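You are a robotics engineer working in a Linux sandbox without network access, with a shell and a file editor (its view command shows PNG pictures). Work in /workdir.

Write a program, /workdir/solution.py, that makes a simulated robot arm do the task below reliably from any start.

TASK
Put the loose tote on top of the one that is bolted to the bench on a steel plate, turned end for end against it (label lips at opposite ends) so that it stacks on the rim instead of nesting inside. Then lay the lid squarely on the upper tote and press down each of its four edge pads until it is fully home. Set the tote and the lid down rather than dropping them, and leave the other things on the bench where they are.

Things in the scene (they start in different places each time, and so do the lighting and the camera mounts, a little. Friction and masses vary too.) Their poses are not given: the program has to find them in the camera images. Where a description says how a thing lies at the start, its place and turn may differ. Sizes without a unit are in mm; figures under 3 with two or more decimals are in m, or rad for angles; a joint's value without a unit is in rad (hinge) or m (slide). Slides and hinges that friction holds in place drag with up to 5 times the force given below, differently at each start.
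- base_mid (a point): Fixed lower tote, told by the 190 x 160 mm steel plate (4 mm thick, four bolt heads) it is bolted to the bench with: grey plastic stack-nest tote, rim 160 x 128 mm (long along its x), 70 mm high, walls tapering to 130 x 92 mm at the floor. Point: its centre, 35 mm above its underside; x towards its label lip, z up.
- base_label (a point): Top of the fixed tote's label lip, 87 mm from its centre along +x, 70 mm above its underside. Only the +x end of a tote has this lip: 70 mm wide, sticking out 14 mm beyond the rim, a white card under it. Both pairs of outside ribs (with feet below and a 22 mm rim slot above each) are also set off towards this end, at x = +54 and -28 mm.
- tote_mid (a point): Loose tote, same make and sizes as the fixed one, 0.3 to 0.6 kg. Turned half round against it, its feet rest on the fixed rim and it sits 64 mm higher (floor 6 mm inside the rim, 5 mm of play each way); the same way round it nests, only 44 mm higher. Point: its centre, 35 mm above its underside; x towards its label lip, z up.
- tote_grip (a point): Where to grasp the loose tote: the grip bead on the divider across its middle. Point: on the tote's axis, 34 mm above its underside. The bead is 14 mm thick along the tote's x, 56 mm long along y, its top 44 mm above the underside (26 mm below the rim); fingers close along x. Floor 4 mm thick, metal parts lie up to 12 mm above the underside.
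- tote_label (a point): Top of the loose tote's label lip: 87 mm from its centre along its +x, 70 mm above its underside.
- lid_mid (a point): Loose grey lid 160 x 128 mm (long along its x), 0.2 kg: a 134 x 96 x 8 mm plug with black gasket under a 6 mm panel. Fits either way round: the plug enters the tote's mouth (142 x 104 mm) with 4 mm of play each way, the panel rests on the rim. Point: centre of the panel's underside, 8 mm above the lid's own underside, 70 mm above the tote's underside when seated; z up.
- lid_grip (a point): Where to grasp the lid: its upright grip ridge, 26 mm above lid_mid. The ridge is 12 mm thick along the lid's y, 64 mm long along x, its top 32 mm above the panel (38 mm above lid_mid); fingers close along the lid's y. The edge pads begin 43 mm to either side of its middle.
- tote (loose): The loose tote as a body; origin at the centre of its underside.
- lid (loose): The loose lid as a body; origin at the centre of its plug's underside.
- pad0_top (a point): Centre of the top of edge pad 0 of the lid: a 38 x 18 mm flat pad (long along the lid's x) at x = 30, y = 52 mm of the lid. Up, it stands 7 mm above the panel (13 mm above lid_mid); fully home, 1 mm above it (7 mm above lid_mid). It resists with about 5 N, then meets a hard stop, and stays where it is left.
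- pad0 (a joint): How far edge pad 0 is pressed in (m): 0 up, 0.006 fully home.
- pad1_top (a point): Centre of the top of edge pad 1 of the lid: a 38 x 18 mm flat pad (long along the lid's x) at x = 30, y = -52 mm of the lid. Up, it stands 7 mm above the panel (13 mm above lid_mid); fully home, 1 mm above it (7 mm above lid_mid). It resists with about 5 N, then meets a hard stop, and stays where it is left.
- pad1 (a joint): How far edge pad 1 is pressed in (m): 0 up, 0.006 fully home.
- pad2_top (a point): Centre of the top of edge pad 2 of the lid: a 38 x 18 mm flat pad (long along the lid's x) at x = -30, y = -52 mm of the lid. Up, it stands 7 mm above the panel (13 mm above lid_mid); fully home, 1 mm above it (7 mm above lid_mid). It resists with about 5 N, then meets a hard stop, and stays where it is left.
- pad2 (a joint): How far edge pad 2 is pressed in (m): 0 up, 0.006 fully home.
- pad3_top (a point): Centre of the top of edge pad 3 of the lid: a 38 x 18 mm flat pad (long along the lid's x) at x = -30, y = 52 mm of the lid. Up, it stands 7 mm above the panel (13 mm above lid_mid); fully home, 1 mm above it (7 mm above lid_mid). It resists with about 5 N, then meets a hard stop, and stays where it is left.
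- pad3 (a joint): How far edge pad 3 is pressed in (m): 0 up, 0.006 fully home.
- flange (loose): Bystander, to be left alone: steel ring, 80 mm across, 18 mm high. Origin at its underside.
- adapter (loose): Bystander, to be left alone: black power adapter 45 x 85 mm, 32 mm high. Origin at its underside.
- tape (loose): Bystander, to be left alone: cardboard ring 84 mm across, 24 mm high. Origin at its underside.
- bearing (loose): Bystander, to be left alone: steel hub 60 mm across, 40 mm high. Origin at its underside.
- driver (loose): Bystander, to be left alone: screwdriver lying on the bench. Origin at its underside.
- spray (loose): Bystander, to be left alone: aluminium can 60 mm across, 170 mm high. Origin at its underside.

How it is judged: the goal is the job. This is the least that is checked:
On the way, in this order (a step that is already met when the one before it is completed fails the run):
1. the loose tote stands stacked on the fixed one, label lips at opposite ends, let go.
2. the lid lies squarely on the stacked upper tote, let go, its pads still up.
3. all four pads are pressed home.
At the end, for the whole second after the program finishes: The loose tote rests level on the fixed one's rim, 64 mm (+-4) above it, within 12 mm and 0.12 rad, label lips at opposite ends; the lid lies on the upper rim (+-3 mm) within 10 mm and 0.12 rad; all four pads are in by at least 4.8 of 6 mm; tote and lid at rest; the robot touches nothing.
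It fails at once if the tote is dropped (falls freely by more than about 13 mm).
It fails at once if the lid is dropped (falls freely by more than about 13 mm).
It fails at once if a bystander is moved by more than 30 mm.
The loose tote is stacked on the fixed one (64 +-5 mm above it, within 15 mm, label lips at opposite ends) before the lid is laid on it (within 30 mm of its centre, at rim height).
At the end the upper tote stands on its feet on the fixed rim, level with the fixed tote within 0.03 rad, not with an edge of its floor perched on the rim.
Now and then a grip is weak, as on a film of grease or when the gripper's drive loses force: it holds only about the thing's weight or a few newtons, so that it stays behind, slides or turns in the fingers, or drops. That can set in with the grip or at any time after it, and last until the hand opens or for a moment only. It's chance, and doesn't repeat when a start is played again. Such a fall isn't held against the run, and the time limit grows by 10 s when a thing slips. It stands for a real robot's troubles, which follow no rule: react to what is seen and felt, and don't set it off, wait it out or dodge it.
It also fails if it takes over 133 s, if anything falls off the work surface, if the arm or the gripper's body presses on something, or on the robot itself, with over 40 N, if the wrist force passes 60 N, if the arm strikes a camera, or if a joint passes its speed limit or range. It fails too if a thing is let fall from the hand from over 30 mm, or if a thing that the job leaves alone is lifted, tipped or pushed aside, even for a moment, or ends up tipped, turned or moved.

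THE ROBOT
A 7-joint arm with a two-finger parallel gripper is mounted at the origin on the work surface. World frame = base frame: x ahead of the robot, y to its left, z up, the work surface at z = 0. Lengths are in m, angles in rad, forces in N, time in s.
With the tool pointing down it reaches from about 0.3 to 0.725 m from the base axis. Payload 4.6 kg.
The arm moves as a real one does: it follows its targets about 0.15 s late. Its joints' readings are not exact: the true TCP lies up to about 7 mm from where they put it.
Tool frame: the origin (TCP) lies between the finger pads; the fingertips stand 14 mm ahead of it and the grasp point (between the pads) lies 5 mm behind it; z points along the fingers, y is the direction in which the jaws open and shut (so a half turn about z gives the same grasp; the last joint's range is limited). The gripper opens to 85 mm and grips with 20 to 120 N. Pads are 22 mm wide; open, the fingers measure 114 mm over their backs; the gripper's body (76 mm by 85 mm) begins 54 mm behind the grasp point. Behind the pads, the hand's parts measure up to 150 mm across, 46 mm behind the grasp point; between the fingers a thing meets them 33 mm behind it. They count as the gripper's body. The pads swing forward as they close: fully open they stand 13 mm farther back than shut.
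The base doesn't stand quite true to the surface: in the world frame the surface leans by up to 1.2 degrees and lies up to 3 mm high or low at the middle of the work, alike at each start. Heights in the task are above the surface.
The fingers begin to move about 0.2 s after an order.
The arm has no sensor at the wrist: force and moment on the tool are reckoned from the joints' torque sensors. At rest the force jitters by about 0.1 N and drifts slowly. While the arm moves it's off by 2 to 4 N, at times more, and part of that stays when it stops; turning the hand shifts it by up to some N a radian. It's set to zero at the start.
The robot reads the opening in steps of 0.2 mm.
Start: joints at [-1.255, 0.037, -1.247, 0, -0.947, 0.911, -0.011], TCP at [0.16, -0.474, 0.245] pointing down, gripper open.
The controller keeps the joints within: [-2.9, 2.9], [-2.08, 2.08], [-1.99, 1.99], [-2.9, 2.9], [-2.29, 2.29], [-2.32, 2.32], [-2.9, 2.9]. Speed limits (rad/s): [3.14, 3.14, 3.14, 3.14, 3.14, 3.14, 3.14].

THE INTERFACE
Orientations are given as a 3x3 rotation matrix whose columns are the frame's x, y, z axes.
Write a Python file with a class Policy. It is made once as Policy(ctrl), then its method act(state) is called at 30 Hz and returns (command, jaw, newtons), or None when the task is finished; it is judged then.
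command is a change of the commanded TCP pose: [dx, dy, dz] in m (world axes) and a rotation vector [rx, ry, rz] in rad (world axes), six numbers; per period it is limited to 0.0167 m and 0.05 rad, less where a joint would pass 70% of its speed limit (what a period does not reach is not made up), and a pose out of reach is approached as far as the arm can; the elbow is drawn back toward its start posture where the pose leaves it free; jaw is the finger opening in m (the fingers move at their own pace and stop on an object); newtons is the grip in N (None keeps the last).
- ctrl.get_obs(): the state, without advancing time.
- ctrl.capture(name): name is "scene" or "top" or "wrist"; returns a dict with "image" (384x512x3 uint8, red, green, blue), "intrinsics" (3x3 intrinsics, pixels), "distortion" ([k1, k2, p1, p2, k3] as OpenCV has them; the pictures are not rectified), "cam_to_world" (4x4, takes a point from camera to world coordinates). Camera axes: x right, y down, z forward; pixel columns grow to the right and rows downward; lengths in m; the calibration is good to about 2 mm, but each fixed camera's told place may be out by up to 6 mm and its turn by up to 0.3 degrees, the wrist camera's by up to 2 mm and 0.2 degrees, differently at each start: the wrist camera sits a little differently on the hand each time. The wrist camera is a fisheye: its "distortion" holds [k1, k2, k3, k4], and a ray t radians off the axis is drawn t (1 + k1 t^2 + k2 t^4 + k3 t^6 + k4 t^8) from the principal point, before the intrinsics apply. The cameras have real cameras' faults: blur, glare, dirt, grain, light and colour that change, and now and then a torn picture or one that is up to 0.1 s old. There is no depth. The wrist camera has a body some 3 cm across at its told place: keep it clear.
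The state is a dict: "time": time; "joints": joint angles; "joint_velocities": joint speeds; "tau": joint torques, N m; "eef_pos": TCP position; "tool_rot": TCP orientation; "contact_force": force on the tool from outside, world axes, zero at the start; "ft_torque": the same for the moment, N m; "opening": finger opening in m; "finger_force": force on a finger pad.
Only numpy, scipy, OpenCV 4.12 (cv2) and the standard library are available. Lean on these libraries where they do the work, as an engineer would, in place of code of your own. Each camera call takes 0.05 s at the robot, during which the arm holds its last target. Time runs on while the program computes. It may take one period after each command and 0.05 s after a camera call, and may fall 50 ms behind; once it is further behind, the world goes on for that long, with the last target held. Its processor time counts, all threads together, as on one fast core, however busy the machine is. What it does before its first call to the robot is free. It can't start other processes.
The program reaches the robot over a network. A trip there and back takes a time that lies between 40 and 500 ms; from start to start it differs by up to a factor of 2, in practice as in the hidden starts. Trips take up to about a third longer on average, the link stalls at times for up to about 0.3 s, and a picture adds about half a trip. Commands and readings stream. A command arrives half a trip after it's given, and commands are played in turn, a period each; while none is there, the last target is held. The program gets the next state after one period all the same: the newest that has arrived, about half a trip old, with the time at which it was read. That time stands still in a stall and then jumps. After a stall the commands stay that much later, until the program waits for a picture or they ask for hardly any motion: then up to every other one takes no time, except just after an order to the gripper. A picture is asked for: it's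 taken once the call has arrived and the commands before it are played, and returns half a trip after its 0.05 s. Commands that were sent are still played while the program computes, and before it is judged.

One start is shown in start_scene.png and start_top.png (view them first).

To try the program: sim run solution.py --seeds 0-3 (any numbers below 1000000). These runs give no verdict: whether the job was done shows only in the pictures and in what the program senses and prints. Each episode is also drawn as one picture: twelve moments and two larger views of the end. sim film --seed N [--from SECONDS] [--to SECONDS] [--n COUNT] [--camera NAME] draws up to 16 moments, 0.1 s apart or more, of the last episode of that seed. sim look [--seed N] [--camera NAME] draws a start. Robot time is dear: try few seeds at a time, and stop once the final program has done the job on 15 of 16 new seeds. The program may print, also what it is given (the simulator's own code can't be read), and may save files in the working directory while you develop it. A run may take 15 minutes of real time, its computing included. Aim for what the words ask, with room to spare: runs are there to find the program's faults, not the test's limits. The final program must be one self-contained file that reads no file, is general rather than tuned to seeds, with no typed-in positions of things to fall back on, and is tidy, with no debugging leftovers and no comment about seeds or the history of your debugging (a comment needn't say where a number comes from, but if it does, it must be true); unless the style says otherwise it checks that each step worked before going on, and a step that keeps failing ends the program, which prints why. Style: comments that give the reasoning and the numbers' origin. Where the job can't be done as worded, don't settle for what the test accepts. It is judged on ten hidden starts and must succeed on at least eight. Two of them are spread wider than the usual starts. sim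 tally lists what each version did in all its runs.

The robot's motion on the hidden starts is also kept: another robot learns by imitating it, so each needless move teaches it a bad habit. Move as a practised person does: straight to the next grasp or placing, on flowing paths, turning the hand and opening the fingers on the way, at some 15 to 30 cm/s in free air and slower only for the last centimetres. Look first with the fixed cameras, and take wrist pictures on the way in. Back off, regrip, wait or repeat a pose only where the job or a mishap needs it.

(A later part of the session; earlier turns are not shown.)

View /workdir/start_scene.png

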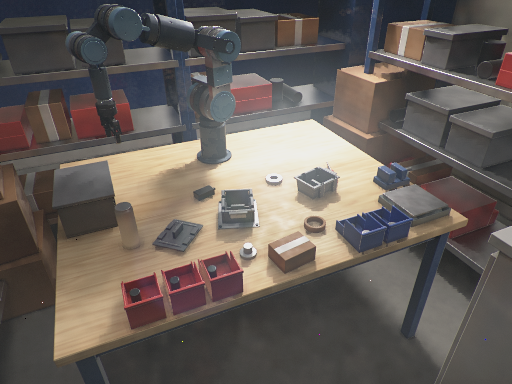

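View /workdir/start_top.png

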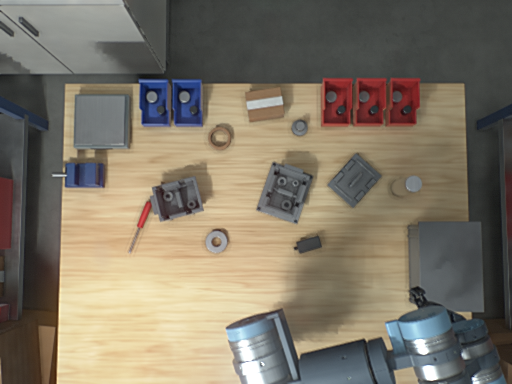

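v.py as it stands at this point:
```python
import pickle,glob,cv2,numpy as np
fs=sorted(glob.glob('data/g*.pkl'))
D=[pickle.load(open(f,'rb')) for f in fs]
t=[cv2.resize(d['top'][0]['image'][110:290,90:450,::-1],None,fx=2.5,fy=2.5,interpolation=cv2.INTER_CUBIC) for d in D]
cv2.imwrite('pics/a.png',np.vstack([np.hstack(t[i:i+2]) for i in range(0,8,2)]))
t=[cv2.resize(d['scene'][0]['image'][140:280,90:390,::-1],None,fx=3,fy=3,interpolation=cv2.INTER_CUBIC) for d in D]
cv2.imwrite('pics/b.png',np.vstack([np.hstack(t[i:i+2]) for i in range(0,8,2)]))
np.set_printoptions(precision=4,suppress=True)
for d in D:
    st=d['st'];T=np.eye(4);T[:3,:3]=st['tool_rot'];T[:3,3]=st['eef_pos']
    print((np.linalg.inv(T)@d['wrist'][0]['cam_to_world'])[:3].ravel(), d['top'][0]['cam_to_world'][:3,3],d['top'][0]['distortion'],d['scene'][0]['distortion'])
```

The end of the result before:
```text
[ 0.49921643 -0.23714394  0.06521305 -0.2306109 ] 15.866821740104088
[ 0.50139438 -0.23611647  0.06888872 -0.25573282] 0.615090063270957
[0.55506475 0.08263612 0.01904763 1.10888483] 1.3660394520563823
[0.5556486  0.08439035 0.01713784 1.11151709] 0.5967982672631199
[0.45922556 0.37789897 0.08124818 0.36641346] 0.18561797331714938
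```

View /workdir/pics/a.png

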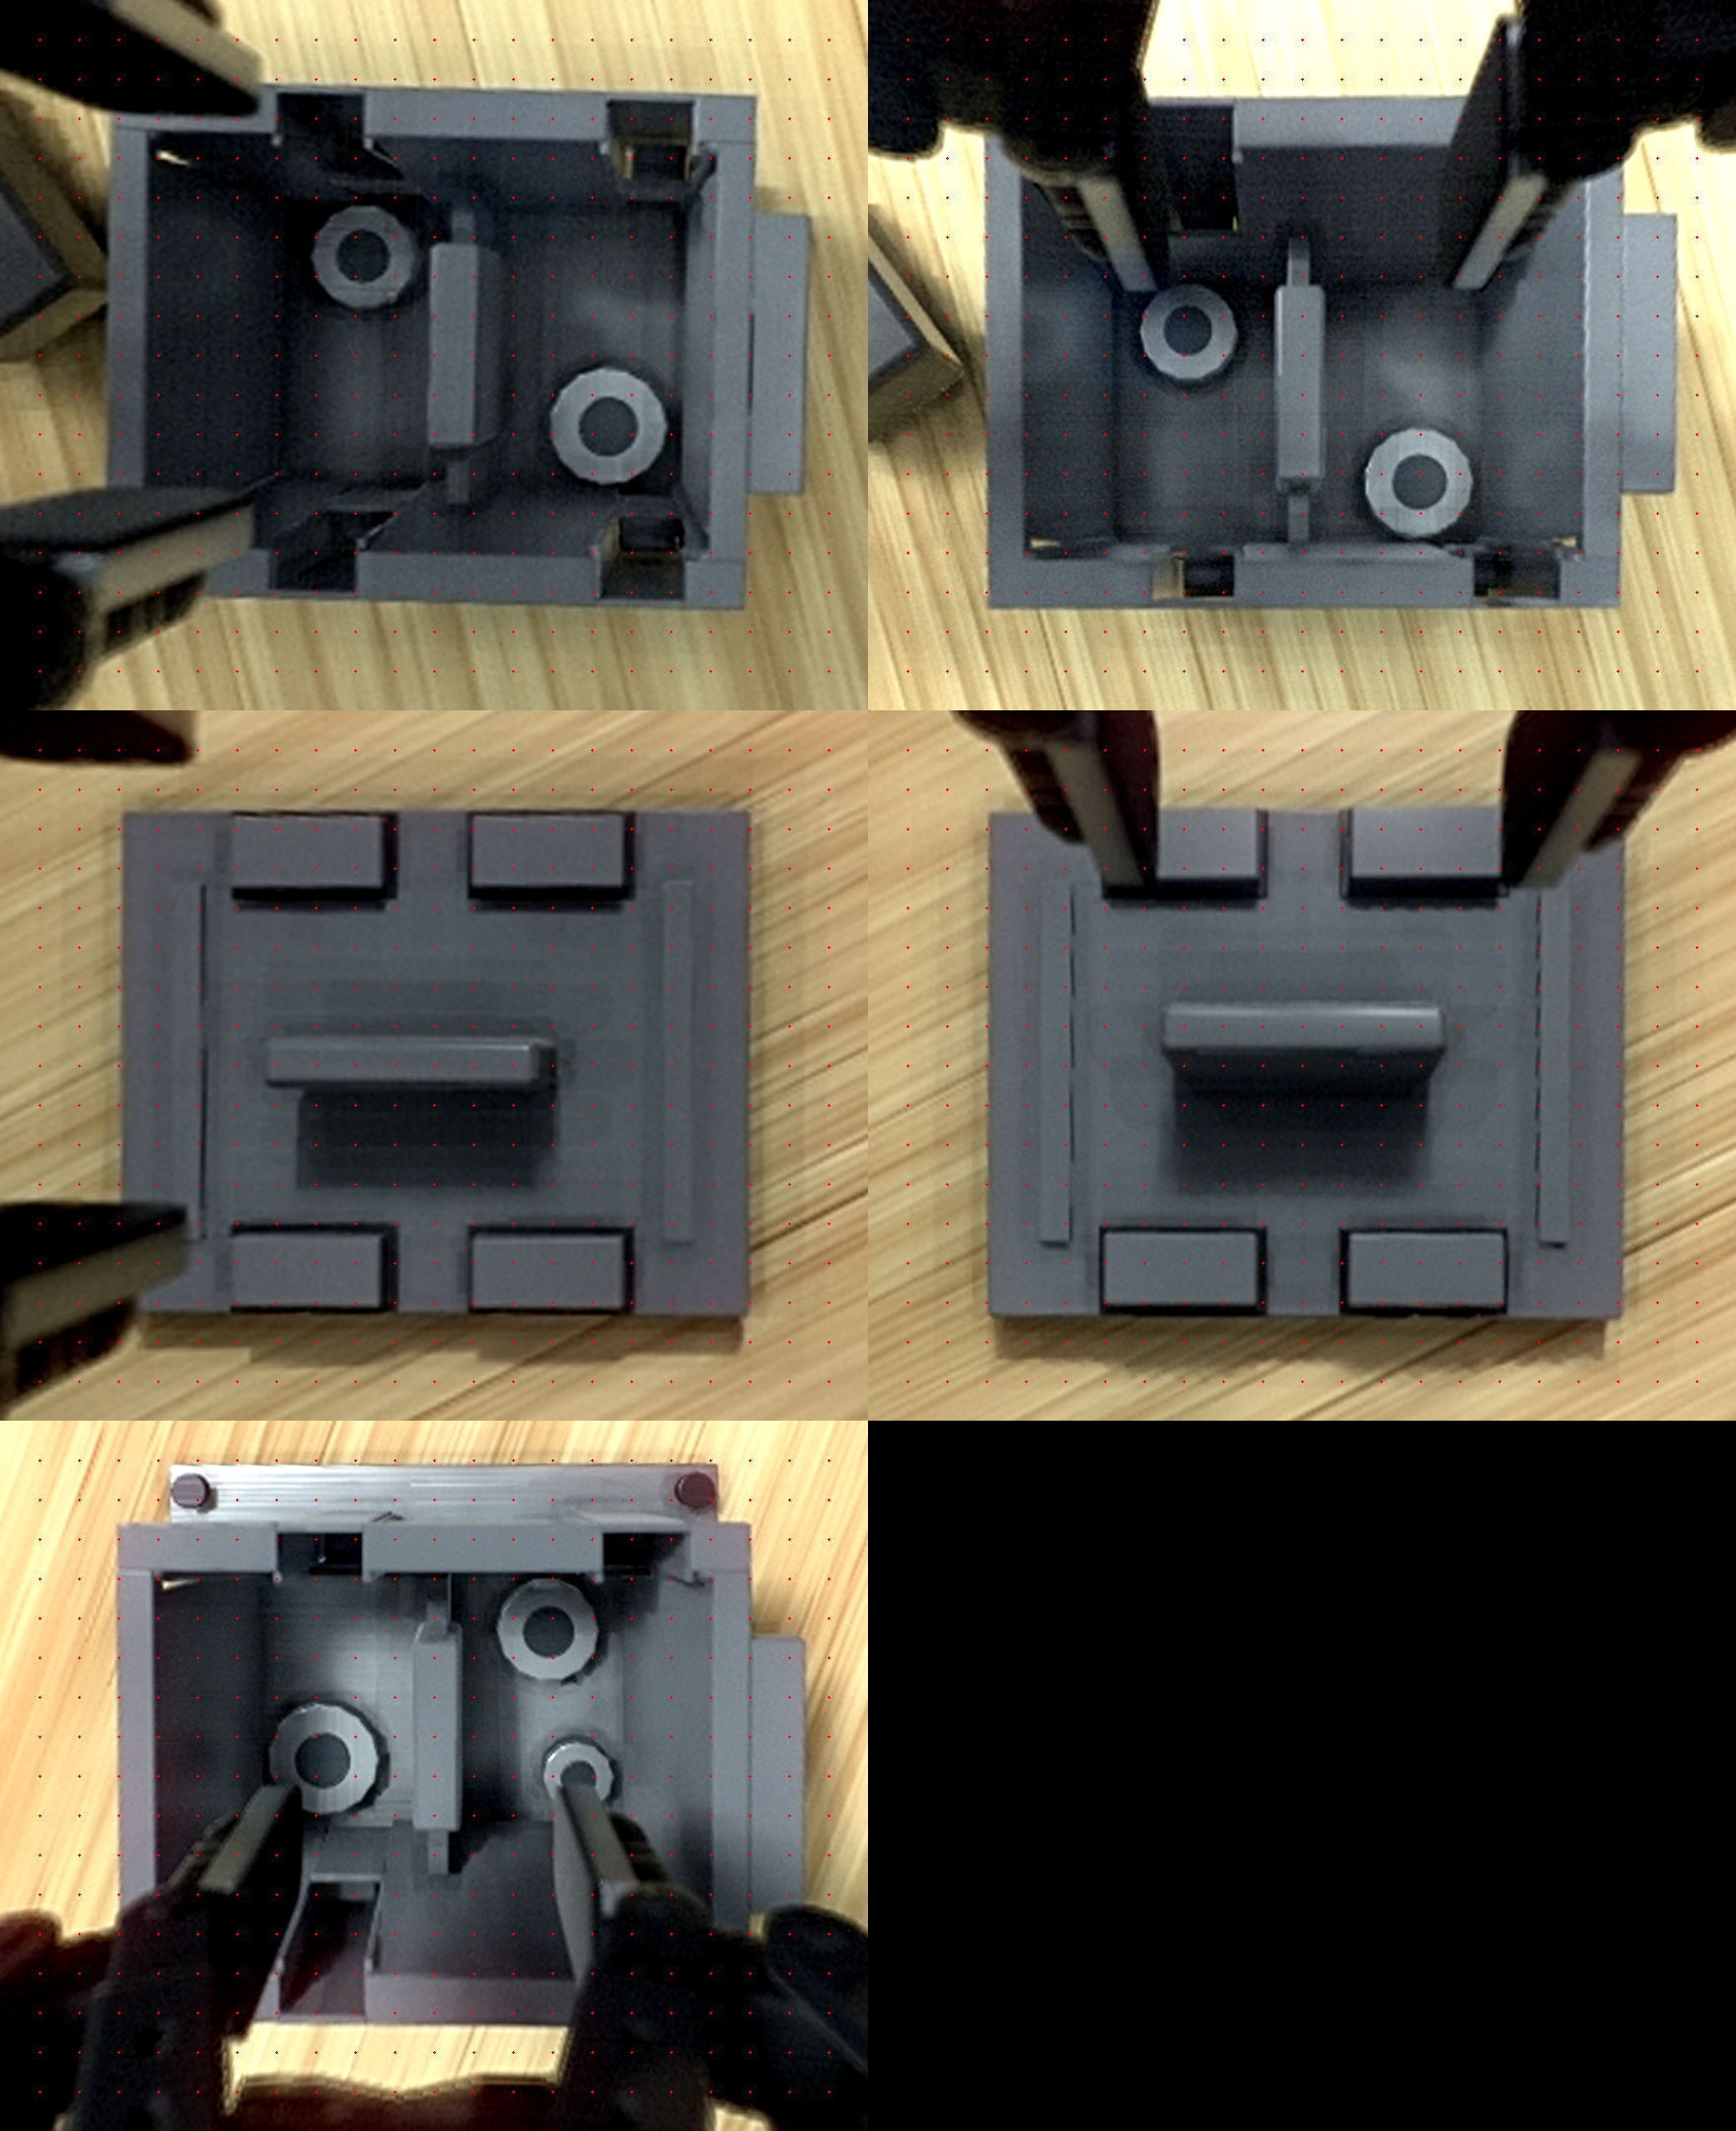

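```bash
cd /workdir; cat > part1.py <<'E'
"""Stack the loose tote end for end on the bolted one, lay the lid on it, press its four pads.

The top camera finds the three things to a centimetre or two. That is not enough for 4 to 5 mm of
play, so every grasp and every placing is aimed with one wrist picture taken on the way in, by
fitting the things' edges. The picture before a placing shows the held thing and its seat together,
so errors of the camera mount and of the joint readings cancel, and a slip in the fingers is seen.

Lengths are in m unless a name or comment says mm. Poses are 4x4 matrices; a thing's frame has its
origin at the centre of its underside. Sizes are the task's unless a comment says otherwise.
"""
from collections import deque, namedtuple

import cv2
import numpy as np
from scipy.optimize import least_squares, linear_sum_assignment
from scipy.spatial.transform import Rotation

cv2.setNumThreads(1)  # the processor time of all threads counts

MM = 1e-3
DT = 1 / 30


def pose(xyz=(0, 0, 0), rotvec=(0, 0, 0)):
    T = np.eye(4)
    T[:3, :3] = Rotation.from_rotvec(rotvec).as_matrix()
    T[:3, 3] = xyz
    return T


def apply(T, points):
    return points @ T[:3, :3].T + T[:3, 3]


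def yaw_of(T):
    return np.arctan2(T[1, 0], T[0, 0])


def wrap(angle):
    return (angle + np.pi) % (2 * np.pi) - np.pi


def tilt_between(A, B):
    return np.arccos(np.clip(A[:3, 2] @ B[:3, 2], -1, 1))


HALF_TURN = pose(rotvec=(0, 0, np.pi))

# ---------------------------------------------------------------------------------------------
# Edge models
# ---------------------------------------------------------------------------------------------
OUTLINE, INNER = 0, 1  # outline: unknown background beyond it; inner: a lit top face ends at shade
SIDES = np.array([[1, 0, 0], [-1, 0, 0], [0, 1, 0], [0, -1, 0]], float)
PIECE = 8  # mm of edge averaged into one measurement: beats the grain, still resolves a slot's end


def edge(side, at, start, end, z, kind):
    """Pieces of the edge that faces SIDES[side] at x or y = `at` and runs from start to end (mm)."""
    count = max(1, round((end - start) / PIECE))
    along = start + (np.arange(count) + 0.5) * (end - start) / count
    return [((at, a, z) if side < 2 else (a, at, z)) + (side, kind) for a in along]


def box_top(x, y, half_x, half_y, z, kind):
    return (edge(0, x + half_x, y - half_y, y + half_y, z, kind)
            + edge(1, x - half_x, y - half_y, y + half_y, z, kind)
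            + edge(2, y + half_y, x - half_x, x + half_x, z, kind)
            + edge(3, y - half_y, x - half_x, x + half_x, z, kind))


def tote_edges():
    """Rim, mouth, slots, label lip and bead. Only top faces, which the tote itself never hides."""
    e = edge(1, -80, -64, 64, 70, OUTLINE) + edge(0, 94, -35, 35, 70, OUTLINE)
    e += edge(0, 80, -64, -36, 70, OUTLINE) + edge(0, 80, 36, 64, 70, OUTLINE)
    e += edge(1, 71, -50, 50, 70, INNER) + edge(0, -71, -50, 50, 70, INNER)
    for sign, out, into in ((1, 2, 3), (-1, 3, 2)):
        e += edge(out, sign * 35, 80, 94, 70, OUTLINE) + edge(out, sign * 64, -80, 80, 70, OUTLINE)
        e += edge(into, sign * 52, -69, -41, 70, INNER) + edge(into, sign * 52, -15, 41, 70, INNER)
        for slot in (54, -28):
            for y in (52, 57):  # two pieces each: the slots tell one end of a tote from the other
                span = sorted((sign * y, sign * (y + 5)))
                e += edge(0, slot - 11, *span, 70, INNER) + edge(1, slot + 11, *span, 70, INNER)
    return e + edge(0, 7, -26, 26, 43, INNER) + edge(1, -7, -26, 26, 43, INNER)


PADS = ((30, 52), (30, -52), (-30, -52), (-30, 52))  # mm


def lid_edges(pad_height):
    """The panel's outline and the pads, whose grey tops end at black sides."""
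    e = box_top(0, 0, 80, 64, 14, OUTLINE)
    for x, y in PADS:
        e += box_top(x, y, 19, 9, pad_height, INNER)
    return e


class Model:
    """A thing's edge pieces, and the rectangle (half sizes, height) that it covers from above."""

    def __init__(self, name, edges, half, top):
        table = np.array(edges, float)
        self.name, self.half, self.top = name, np.array(half) * MM, top * MM
        self.points = table[:, :3] * MM
        self.side, self.kind = table[:, 3].astype(int), table[:, 4].astype(int)
        self.normal = SIDES[self.side]
        self.tangent = np.cross((0, 0, 1), self.normal)


TOTE = Model("tote", tote_edges(), (80, 64), 70)
BASE = Model("fixed tote", tote_edges() + box_top(0, 0, 95, 80, 0, OUTLINE), (80, 64), 70)
LID = Model("lid", lid_edges(21), (80, 64), 14)
LID_SHUT = Model("shut lid", lid_edges(15), (80, 64), 14)
PLATE = 4 * MM


# ---------------------------------------------------------------------------------------------
# Vision
# ---------------------------------------------------------------------------------------------
Fit = namedtuple("Fit", "pose score")  # score: share of the edge pieces in view that were matched


class View:
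    """One picture, as brightness and warmth, with its calibration and a mask of what is in view."""

    def __init__(self, shot, fisheye):
        self.K, self.D = np.array(shot["intrinsics"], float), np.array(shot["distortion"], float)
        self.eye = np.array(shot["cam_to_world"], float)
        self.lens = cv2.fisheye if fisheye else cv2
        # In logarithms a shadow or a change of exposure drops out. Warmth (red and green against
        # blue) is about 0.33 higher on the wood than on the grey things, measured in top pictures.
        logs = np.log(cv2.GaussianBlur(shot["image"].astype(np.float32), (0, 0), 0.7) + 12)
        self.planes = cv2.transform(logs, np.array([[0.33, 0.45, 0.22], [0.65, 0.35, -1]]))
        self.free = np.zeros(logs.shape[:2], np.uint8)
        self.free[3:-3, 3:-3] = 1

    def project(self, points):
        local = apply(np.linalg.inv(self.eye), points).reshape(-1, 1, 3)
        none = np.zeros(3)
        if self.lens is cv2:
            return cv2.projectPoints(local, none, none, self.K, self.D)[0][:, 0]
        return cv2.fisheye.projectPoints(local, none, none, self.K, self.D)[0][:, 0]

    def hide(self, polygon):
        cv2.fillPoly(self.free, [np.round(polygon).astype(np.int32)], 0)

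    def hide_hand(self, opening):
        """Mask the fingers and their links: outlines read off wrist pictures, with a margin."""
        gap = 1100 * opening  # pixels from the middle to a fingertip's inner face
        for sign in (1, -1):
            outline = np.array([(gap - 12, 224), (gap + 26, 224), (gap + 58, 266), (gap + 110, 266),
                                (270, 325), (270, 400), (0, 400), (0, 325), (gap - 12, 325)])
            self.hide(outline * (sign, 1) + (246, 0))

    def hide_thing(self, model, T, margin=3 * MM):
        corners = np.array([(1, 1), (1, -1), (-1, -1), (-1, 1), (1, 1)]) * (model.half + margin)
        ring = np.vstack([np.linspace(a, b, 8) for a, b in zip(corners, corners[1:])])
        self.hide(self.project(apply(T, np.c_[ring, np.full(len(ring), model.top)])))

    def rectify(self, T, half, step):
        """Picture and mask resampled on the xy plane of frame T, `half` cells each way."""
        to_cam = np.linalg.inv(self.eye) @ T
        cells = np.array([[step, 0, -half[0] * step], [0, step, -half[1] * step], [0, 0, 1]])
        H = to_cam[:3, [0, 1, 3]] @ cells
        size = (2 * half[0] + 1, 2 * half[1] + 1)
        u, v = self.lens.initUndistortRectifyMap(self.K, self.D, np.eye(3), np.linalg.inv(H), size,
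                                                 cv2.CV_32FC1)
        return (cv2.remap(self.planes, u, v, cv2.INTER_LINEAR, borderMode=cv2.BORDER_REPLICATE),
                cv2.remap(self.free, u, v, cv2.INTER_NEAREST))


def edge_strength(change, kind):
    """How well a change of (brightness, warmth) outward across an edge fits that kind of edge."""
    bright, warm = change[..., 0], change[..., 1]
    return np.where(kind == OUTLINE, np.abs(bright) + 1.5 * np.maximum(warm, 0),
                    np.maximum(-bright, 0))


def search(view, model, guesses, reach, step):
    """The best of the guessed poses, each shifted up to `reach` in the plane of the first one."""
    plane = guesses[0] @ pose((0, 0, model.top))
    to_plane = np.linalg.inv(plane)
    n, half = round(reach / step), round((reach + 0.125) / step)
    image, free = view.rectify(plane, (half, half), step)
    free = cv2.erode(free, np.ones((5, 5), np.uint8)) > 0
    along = round(PIECE * MM / step) | 1
    votes = {}
    for side, (nx, ny, _) in enumerate(SIDES):
        change = cv2.Sobel(image, -1, abs(int(nx)), abs(int(ny)), scale=(nx + ny) / 4)
        change = cv2.blur(change, (1, along) if nx else (along, 1))
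        for kind in (OUTLINE, INNER):
            strength = edge_strength(change, kind)
            # Saturate, so that many faint edges in the right places outvote a few strong ones.
            vote = strength / (strength + 0.08)
            vote -= cv2.blur(vote, (15, 15))
            votes[side, kind] = cv2.GaussianBlur(np.float32(vote * free), (0, 0), 0.7)
    eye = apply(to_plane, view.eye[:3, 3])
    best = Fit(guesses[0], -np.inf)
    for guess in guesses:
        rays = apply(to_plane @ guess, model.points) - eye
        cells = np.round((eye - rays * eye[2] / rays[:, 2:])[:, :2] / step).astype(int) + half
        total = np.zeros((2 * n + 1, 2 * n + 1), np.float32)
        for (i, j), side, kind in zip(cells, model.side, model.kind):
            if n <= min(i, j) and max(i, j) <= 2 * half - n:
                total += votes[side, kind][j - n:j + n + 1, i - n:i + n + 1]
        _, peak, _, (i, j) = cv2.minMaxLoc(total)
        if peak / len(cells) > best.score:
            shift = plane[:3, :2] @ (i - n, j - n) * step
            best = Fit(pose(shift) @ guess, peak / len(cells))
    return best


def measure_edges(view, model, T, window):
    """Look `window` pixels across each edge piece: which were in view, and what was found."""
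    here, out, along = np.split(view.project(apply(T, np.vstack(
        [model.points, model.points + model.normal * MM, model.points + model.tangent * MM]))), 3)
    along -= here
    across = along[:, ::-1] * (1, -1) / np.linalg.norm(along, axis=1, keepdims=True)
    across *= np.sign(np.sum(across * (out - here), axis=1, keepdims=True))
    offsets = np.arange(-window - 1.5, window + 1.6, 0.5)
    grid = (here[:, None, None] + along[:, None, None] * np.linspace(-3, 3, 7)[:, None, None]
            + across[:, None, None] * offsets[:, None])
    flat = grid.reshape(len(here), -1, 2).astype(np.float32)
    seen = cv2.remap(view.free, flat, None, cv2.INTER_NEAREST).all(axis=1)
    profile = cv2.remap(view.planes, flat, None, cv2.INTER_LINEAR).reshape(grid.shape).mean(axis=1)
    strength = edge_strength(profile[:, 4:] - profile[:, :-4], model.kind[:, None])
    offsets = offsets[3:-3]
    left, mid, right = strength[:, :-2], strength[:, 1:-1], strength[:, 2:]
    peaks = mid * ((mid > left) & (mid >= right))
    pick = np.arange(len(here)), np.argmax(peaks * np.exp(-(offsets / window) ** 2), axis=1)
    left, mid, right = left[pick], mid[pick], right[pick]
    shift = offsets[pick[1]] + 0.25 * (right - left) / np.maximum(2 * mid - left - right, 1e-6)
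    found = seen & (peaks[pick] > 0.015)
    weight = mid / (mid + 0.04)
    return seen, found, here + across * shift[:, None], across, weight


def refine(view, model, T, upright, tilt_sigma):
    """Fit all six freedoms to the edges. The tilt is drawn toward that of the pose `upright`."""
    for window in (5, 3, 2):
        seen, found, target, across, weight = measure_edges(view, model, T, window)
        if found.sum() < 12:
            return Fit(T, 0.0)

        def moved(x):
            return T @ pose(x[:3] * MM, x[3:] * 0.01)  # units in which both move edges alike

        def misses(x):
            pixels = view.project(apply(moved(x), model.points[found]))
            return np.sum((pixels - target[found]) * across[found], axis=1)

        def residuals(x):
            # Cauchy loss on the edges only, for the pieces that took a shadow for their edge.
            miss = misses(x)
            robust = np.sign(miss) * np.sqrt(np.log1p((miss / (0.2 * window)) ** 2))
            lean = (moved(x)[:3, 2] @ upright[:3, :2]) / tilt_sigma
            return np.r_[robust * weight[found], lean, x / 20]

        x = least_squares(residuals, np.zeros(6), method="lm", max_nfev=60, xtol=1e-2, ftol=1e-3).x
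        score = np.sum(np.abs(misses(x)) < 1.0) / seen.sum()
        T = moved(x)
    return Fit(T, score)


def variants(T, yaws=(0,), lifts=(0,)):
    """T itself, then T turned about and shifted along its own z."""
    return [T] + [T @ pose((0, 0, z), (0, 0, a)) for a in yaws for z in lifts if a or z]


# The bench in the world frame: a plane through wrist-camera fits of things lying on it.
BENCH = pose((0.5, 0, 0.0025), (0.013, 0.0, 0))


def on_bench(x, y, yaw, height=0.0):
    return BENCH @ pose((x - BENCH[0, 3], y - BENCH[1, 3], height), (0, 0, yaw))


def grey_patches(view, count):
    """Places and turns (modulo a half turn) of the grey rectangles within the arm's reach."""
    step, half = 5 * MM, (90, 170)
    plane = on_bench(0.5, 0, 0, 0.04)
    warmth = view.rectify(plane, half, step)[0][..., 1]
    wood = np.median(warmth[half[1] - 90:half[1] + 90, half[0] - 35:half[0] + 35])
    grey = np.clip((wood - warmth) / 0.3, 0, 1).astype(np.float32)
    yaws = np.arange(0, np.pi, np.pi / 18)
    maps = []
    for yaw in yaws:
        # Grey inside the rim's outline and wood round it, with room between for the plate.
        inner, outer, ring = np.zeros((3, 61, 61), np.float32)
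        for mask, size in ((inner, (160, 128)), (outer, (176, 144)), (ring, (226, 194))):
            box = cv2.boxPoints(((30, 30), np.array(size) * MM / step, np.degrees(yaw)))
            cv2.fillConvexPoly(mask, np.round(box * 16).astype(np.int32), 1, shift=4)
        ring -= outer
        maps.append(cv2.filter2D(grey, -1, inner / inner.sum() - ring / ring.sum()))
    best, turn = np.max(maps, axis=0), np.argmax(maps, axis=0)
    y, x = np.mgrid[-half[1]:half[1] + 1, -half[0]:half[0] + 1] * step
    x = x + plane[0, 3]
    best[(np.hypot(x, y) > 0.78) | (np.hypot(x, y) < 0.25)] = 0
    patches = []
    while len(patches) < count and best.max() > 0.3:
        at = np.unravel_index(np.argmax(best), best.shape)
        patches.append((x[at], y[at], yaws[turn[at]]))
        best[np.hypot(x - x[at], y - y[at]) < 0.12] = 0
    return patches


def survey(view, models):
    """Find each model on the bench in a top picture; None if there are too few candidates."""
    patches = grey_patches(view, 5)
    if len(patches) < len(models):
        return None

    def fit(model, x, y, yaw):
        T = on_bench(x, y, yaw, PLATE if model is BASE else 0)
        guesses = variants(T, np.radians(np.arange(-10, 11, 2.5)))
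        if model is not LID:
            guesses += [g @ HALF_TURN for g in guesses]
        return search(view, model, guesses, 20 * MM, 2.5 * MM)

    fits = [[fit(model, *patch) for patch in patches] for model in models]
    rows, cols = linear_sum_assignment([[f.score for f in row] for row in fits], maximize=True)
    return [fits[r][c] for r, c in zip(rows, cols)]
E
python3 - <<'E'
import re
s=open('/workdir/part1.py').read()
# a half-turned guess faces its edges the other way, so each end gets its own search
s=s.replace('''        guesses = variants(T, np.radians(np.arange(-10, 11, 2.5)))
        if model is not LID:
            guesses += [g @ HALF_TURN for g in guesses]
        return search(view, model, guesses, 20 * MM, 2.5 * MM)
''','''        ends = [T] if model is LID else [T, T @ HALF_TURN]
        yaws = np.radians(np.arange(-9, 10, 3))
        return max((search(view, model, variants(end, yaws), 20 * MM, 2.5 * MM) for end in ends),
                   key=lambda f: f.score)
''')
open('/workdir/part1.py','w').write(s)
E
cat > t1.py <<'E'
from part1 import *
import pickle,glob,time
np.set_printoptions(precision=3,suppress=True,linewidth=170)
def draw(im,view,model,T,s,col=(0,0,255)):
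    a=view.project(apply(T,model.points-model.tangent*.002));b=view.project(apply(T,model.points+model.tangent*.002))
    for p,q in zip(a,b):
        cv2.line(im,tuple(np.round(((p+.5)*s-.5)*8).astype(int)),tuple(np.round(((q+.5)*s-.5)*8).astype(int)),col,1,cv2.LINE_AA,3)
if __name__=='__main__':
  t=[]
  for f in sorted(glob.glob('data/g*.pkl')):
    d=pickle.load(open(f,'rb'));c=d['top'][0]
    t0=time.process_time();v=View(c,False);r=survey(v,[BASE,TOTE,LID]);print(f,time.process_time()-t0)
    for p in grey_patches(v,5):
        print('  ',np.array(p),np.array([search(v,m,variants(on_bench(*p,PLATE if m is BASE else 0)@e,np.radians(np.arange(-9,10,3))),.02,.0025).score for m in (BASE,TOTE,LID) for e in (np.eye(4),HALF_TURN)])[:5])
    im=cv2.resize(c['image'][...,::-1],None,fx=2.5,fy=2.5,interpolation=cv2.INTER_CUBIC)
    for m,x,col in zip([BASE,TOTE,LID],r,[(0,0,255),(0,255,0),(255,0,0)]):draw(im,v,m,x.pose,2.5,col)
    t.append(im[275:725,225:1125])
  cv2.imwrite('pics/a.png',np.vstack([np.hstack(t[i:i+2]) for i in range(0,8,2)]))
E
python3 t1.py
```

View /workdir/pics/a.png

```text
data/g0_1062.pkl 0.2194437950000001
   [0.615 0.275 1.222] [0.12  0.208 0.16  0.311 0.101]
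   [ 0.47  -0.39   2.618] [0.081 0.078 0.085 0.087 0.281]
   [ 0.585 -0.015  2.793] [0.124 0.179 0.115 0.169 0.102]
   [ 0.05  -0.51   1.222] [0.026 0.022 0.045 0.037 0.054]
   [ 0.37  -0.6    1.571] [0.045 0.057 0.056 0.072 0.07 ]
data/g1_1061.pkl 0.21835660200000007
   [ 0.545 -0.34   2.443] [0.244 0.155 0.33  0.183 0.119]
   [ 0.56  -0.065  2.269] [0.056 0.059 0.079 0.087 0.294]
   [0.465 0.305 0.   ] [0.248 0.172 0.251 0.129 0.089]
   [ 0.36  -0.605  1.571] [0.05  0.062 0.057 0.079 0.085]
   [ 0.055 -0.515  1.222] [0.03  0.03  0.04  0.029 0.072]
data/g2_1059.pkl 0.19813041399999998
   [ 0.495 -0.23   2.793] [0.108 0.206 0.156 0.313 0.104]
   [0.545 0.09  1.047] [0.076 0.079 0.102 0.098 0.294]
   [0.455 0.38  0.349] [0.25  0.181 0.252 0.14  0.09 ]
   [ 0.36  -0.59   1.571] [0.054 0.07  0.057 0.082 0.078]
   [ 0.055 -0.495  1.222] [0.032 0.037 0.038 0.041 0.055]
data/g3_1058.pkl 0.22821062099999967
   [ 0.45  -0.32   2.793] [0.162 0.235 0.123 0.218 0.128]
   [0.56  0.415 2.618] [0.147 0.242 0.179 0.328 0.101]
   [0.55  0.065 0.698] [0.058 0.056 0.068 0.073 0.22 ]
   [ 0.365 -0.6    1.571] [0.051 0.073 0.063 0.101 0.098]
   [ 0.055 -0.5    1.222] [0.037 0.033 0.042 0.038 0.048]
data/g4_1989.pkl 0.1969801499999999
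   [0.525 0.22  2.967] [0.194 0.107 0.29  0.145 0.12 ]
   [ 0.58  -0.225  1.745] [0.091 0.08  0.082 0.093 0.279]
   [0.56  0.    2.793] [0.111 0.126 0.091 0.118 0.124]
   [ 0.34  -0.615  0.   ] [0.085 0.068 0.065 0.078 0.109]
   [ 0.06  -0.5    1.222] [0.029 0.029 0.034 0.035 0.05 ]
data/g5_2013.pkl 0.2396257679999998
   [0.53  0.08  1.222] [0.089 0.179 0.167 0.317 0.121]
   [ 0.565 -0.24   2.967] [0.189 0.243 0.124 0.21  0.124]
   [0.48  0.405 2.269] [0.092 0.083 0.104 0.105 0.269]
   [ 0.36  -0.6    1.571] [0.056 0.077 0.057 0.09  0.087]
   [ 0.055 -0.51   1.222] [0.026 0.028 0.042 0.03  0.05 ]
data/g6_2016.pkl 0.19661964700000034
   [0.465 0.345 2.618] [0.08  0.076 0.095 0.092 0.276]
   [0.49  0.05  2.094] [0.091 0.162 0.17  0.28  0.094]
   [ 0.55  -0.33   2.967] [0.144 0.192 0.104 0.167 0.13 ]
   [ 0.36  -0.61   1.571] [0.052 0.069 0.064 0.089 0.085]
   [ 0.05  -0.57   1.222] [0.043 0.037 0.046 0.043 0.058]
data/g7_2019.pkl 0.20579035
   [0.57  0.38  2.094] [0.143 0.247 0.177 0.342 0.11 ]
   [ 0.53  -0.03   0.524] [0.095 0.082 0.116 0.106 0.268]
   [ 0.54  -0.28   2.967] [0.167 0.258 0.116 0.257 0.123]
   [ 0.05  -0.505  1.222] [0.029 0.026 0.038 0.037 0.055]
   [ 0.365 -0.61   1.571] [0.05  0.076 0.056 0.093 0.095]
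```

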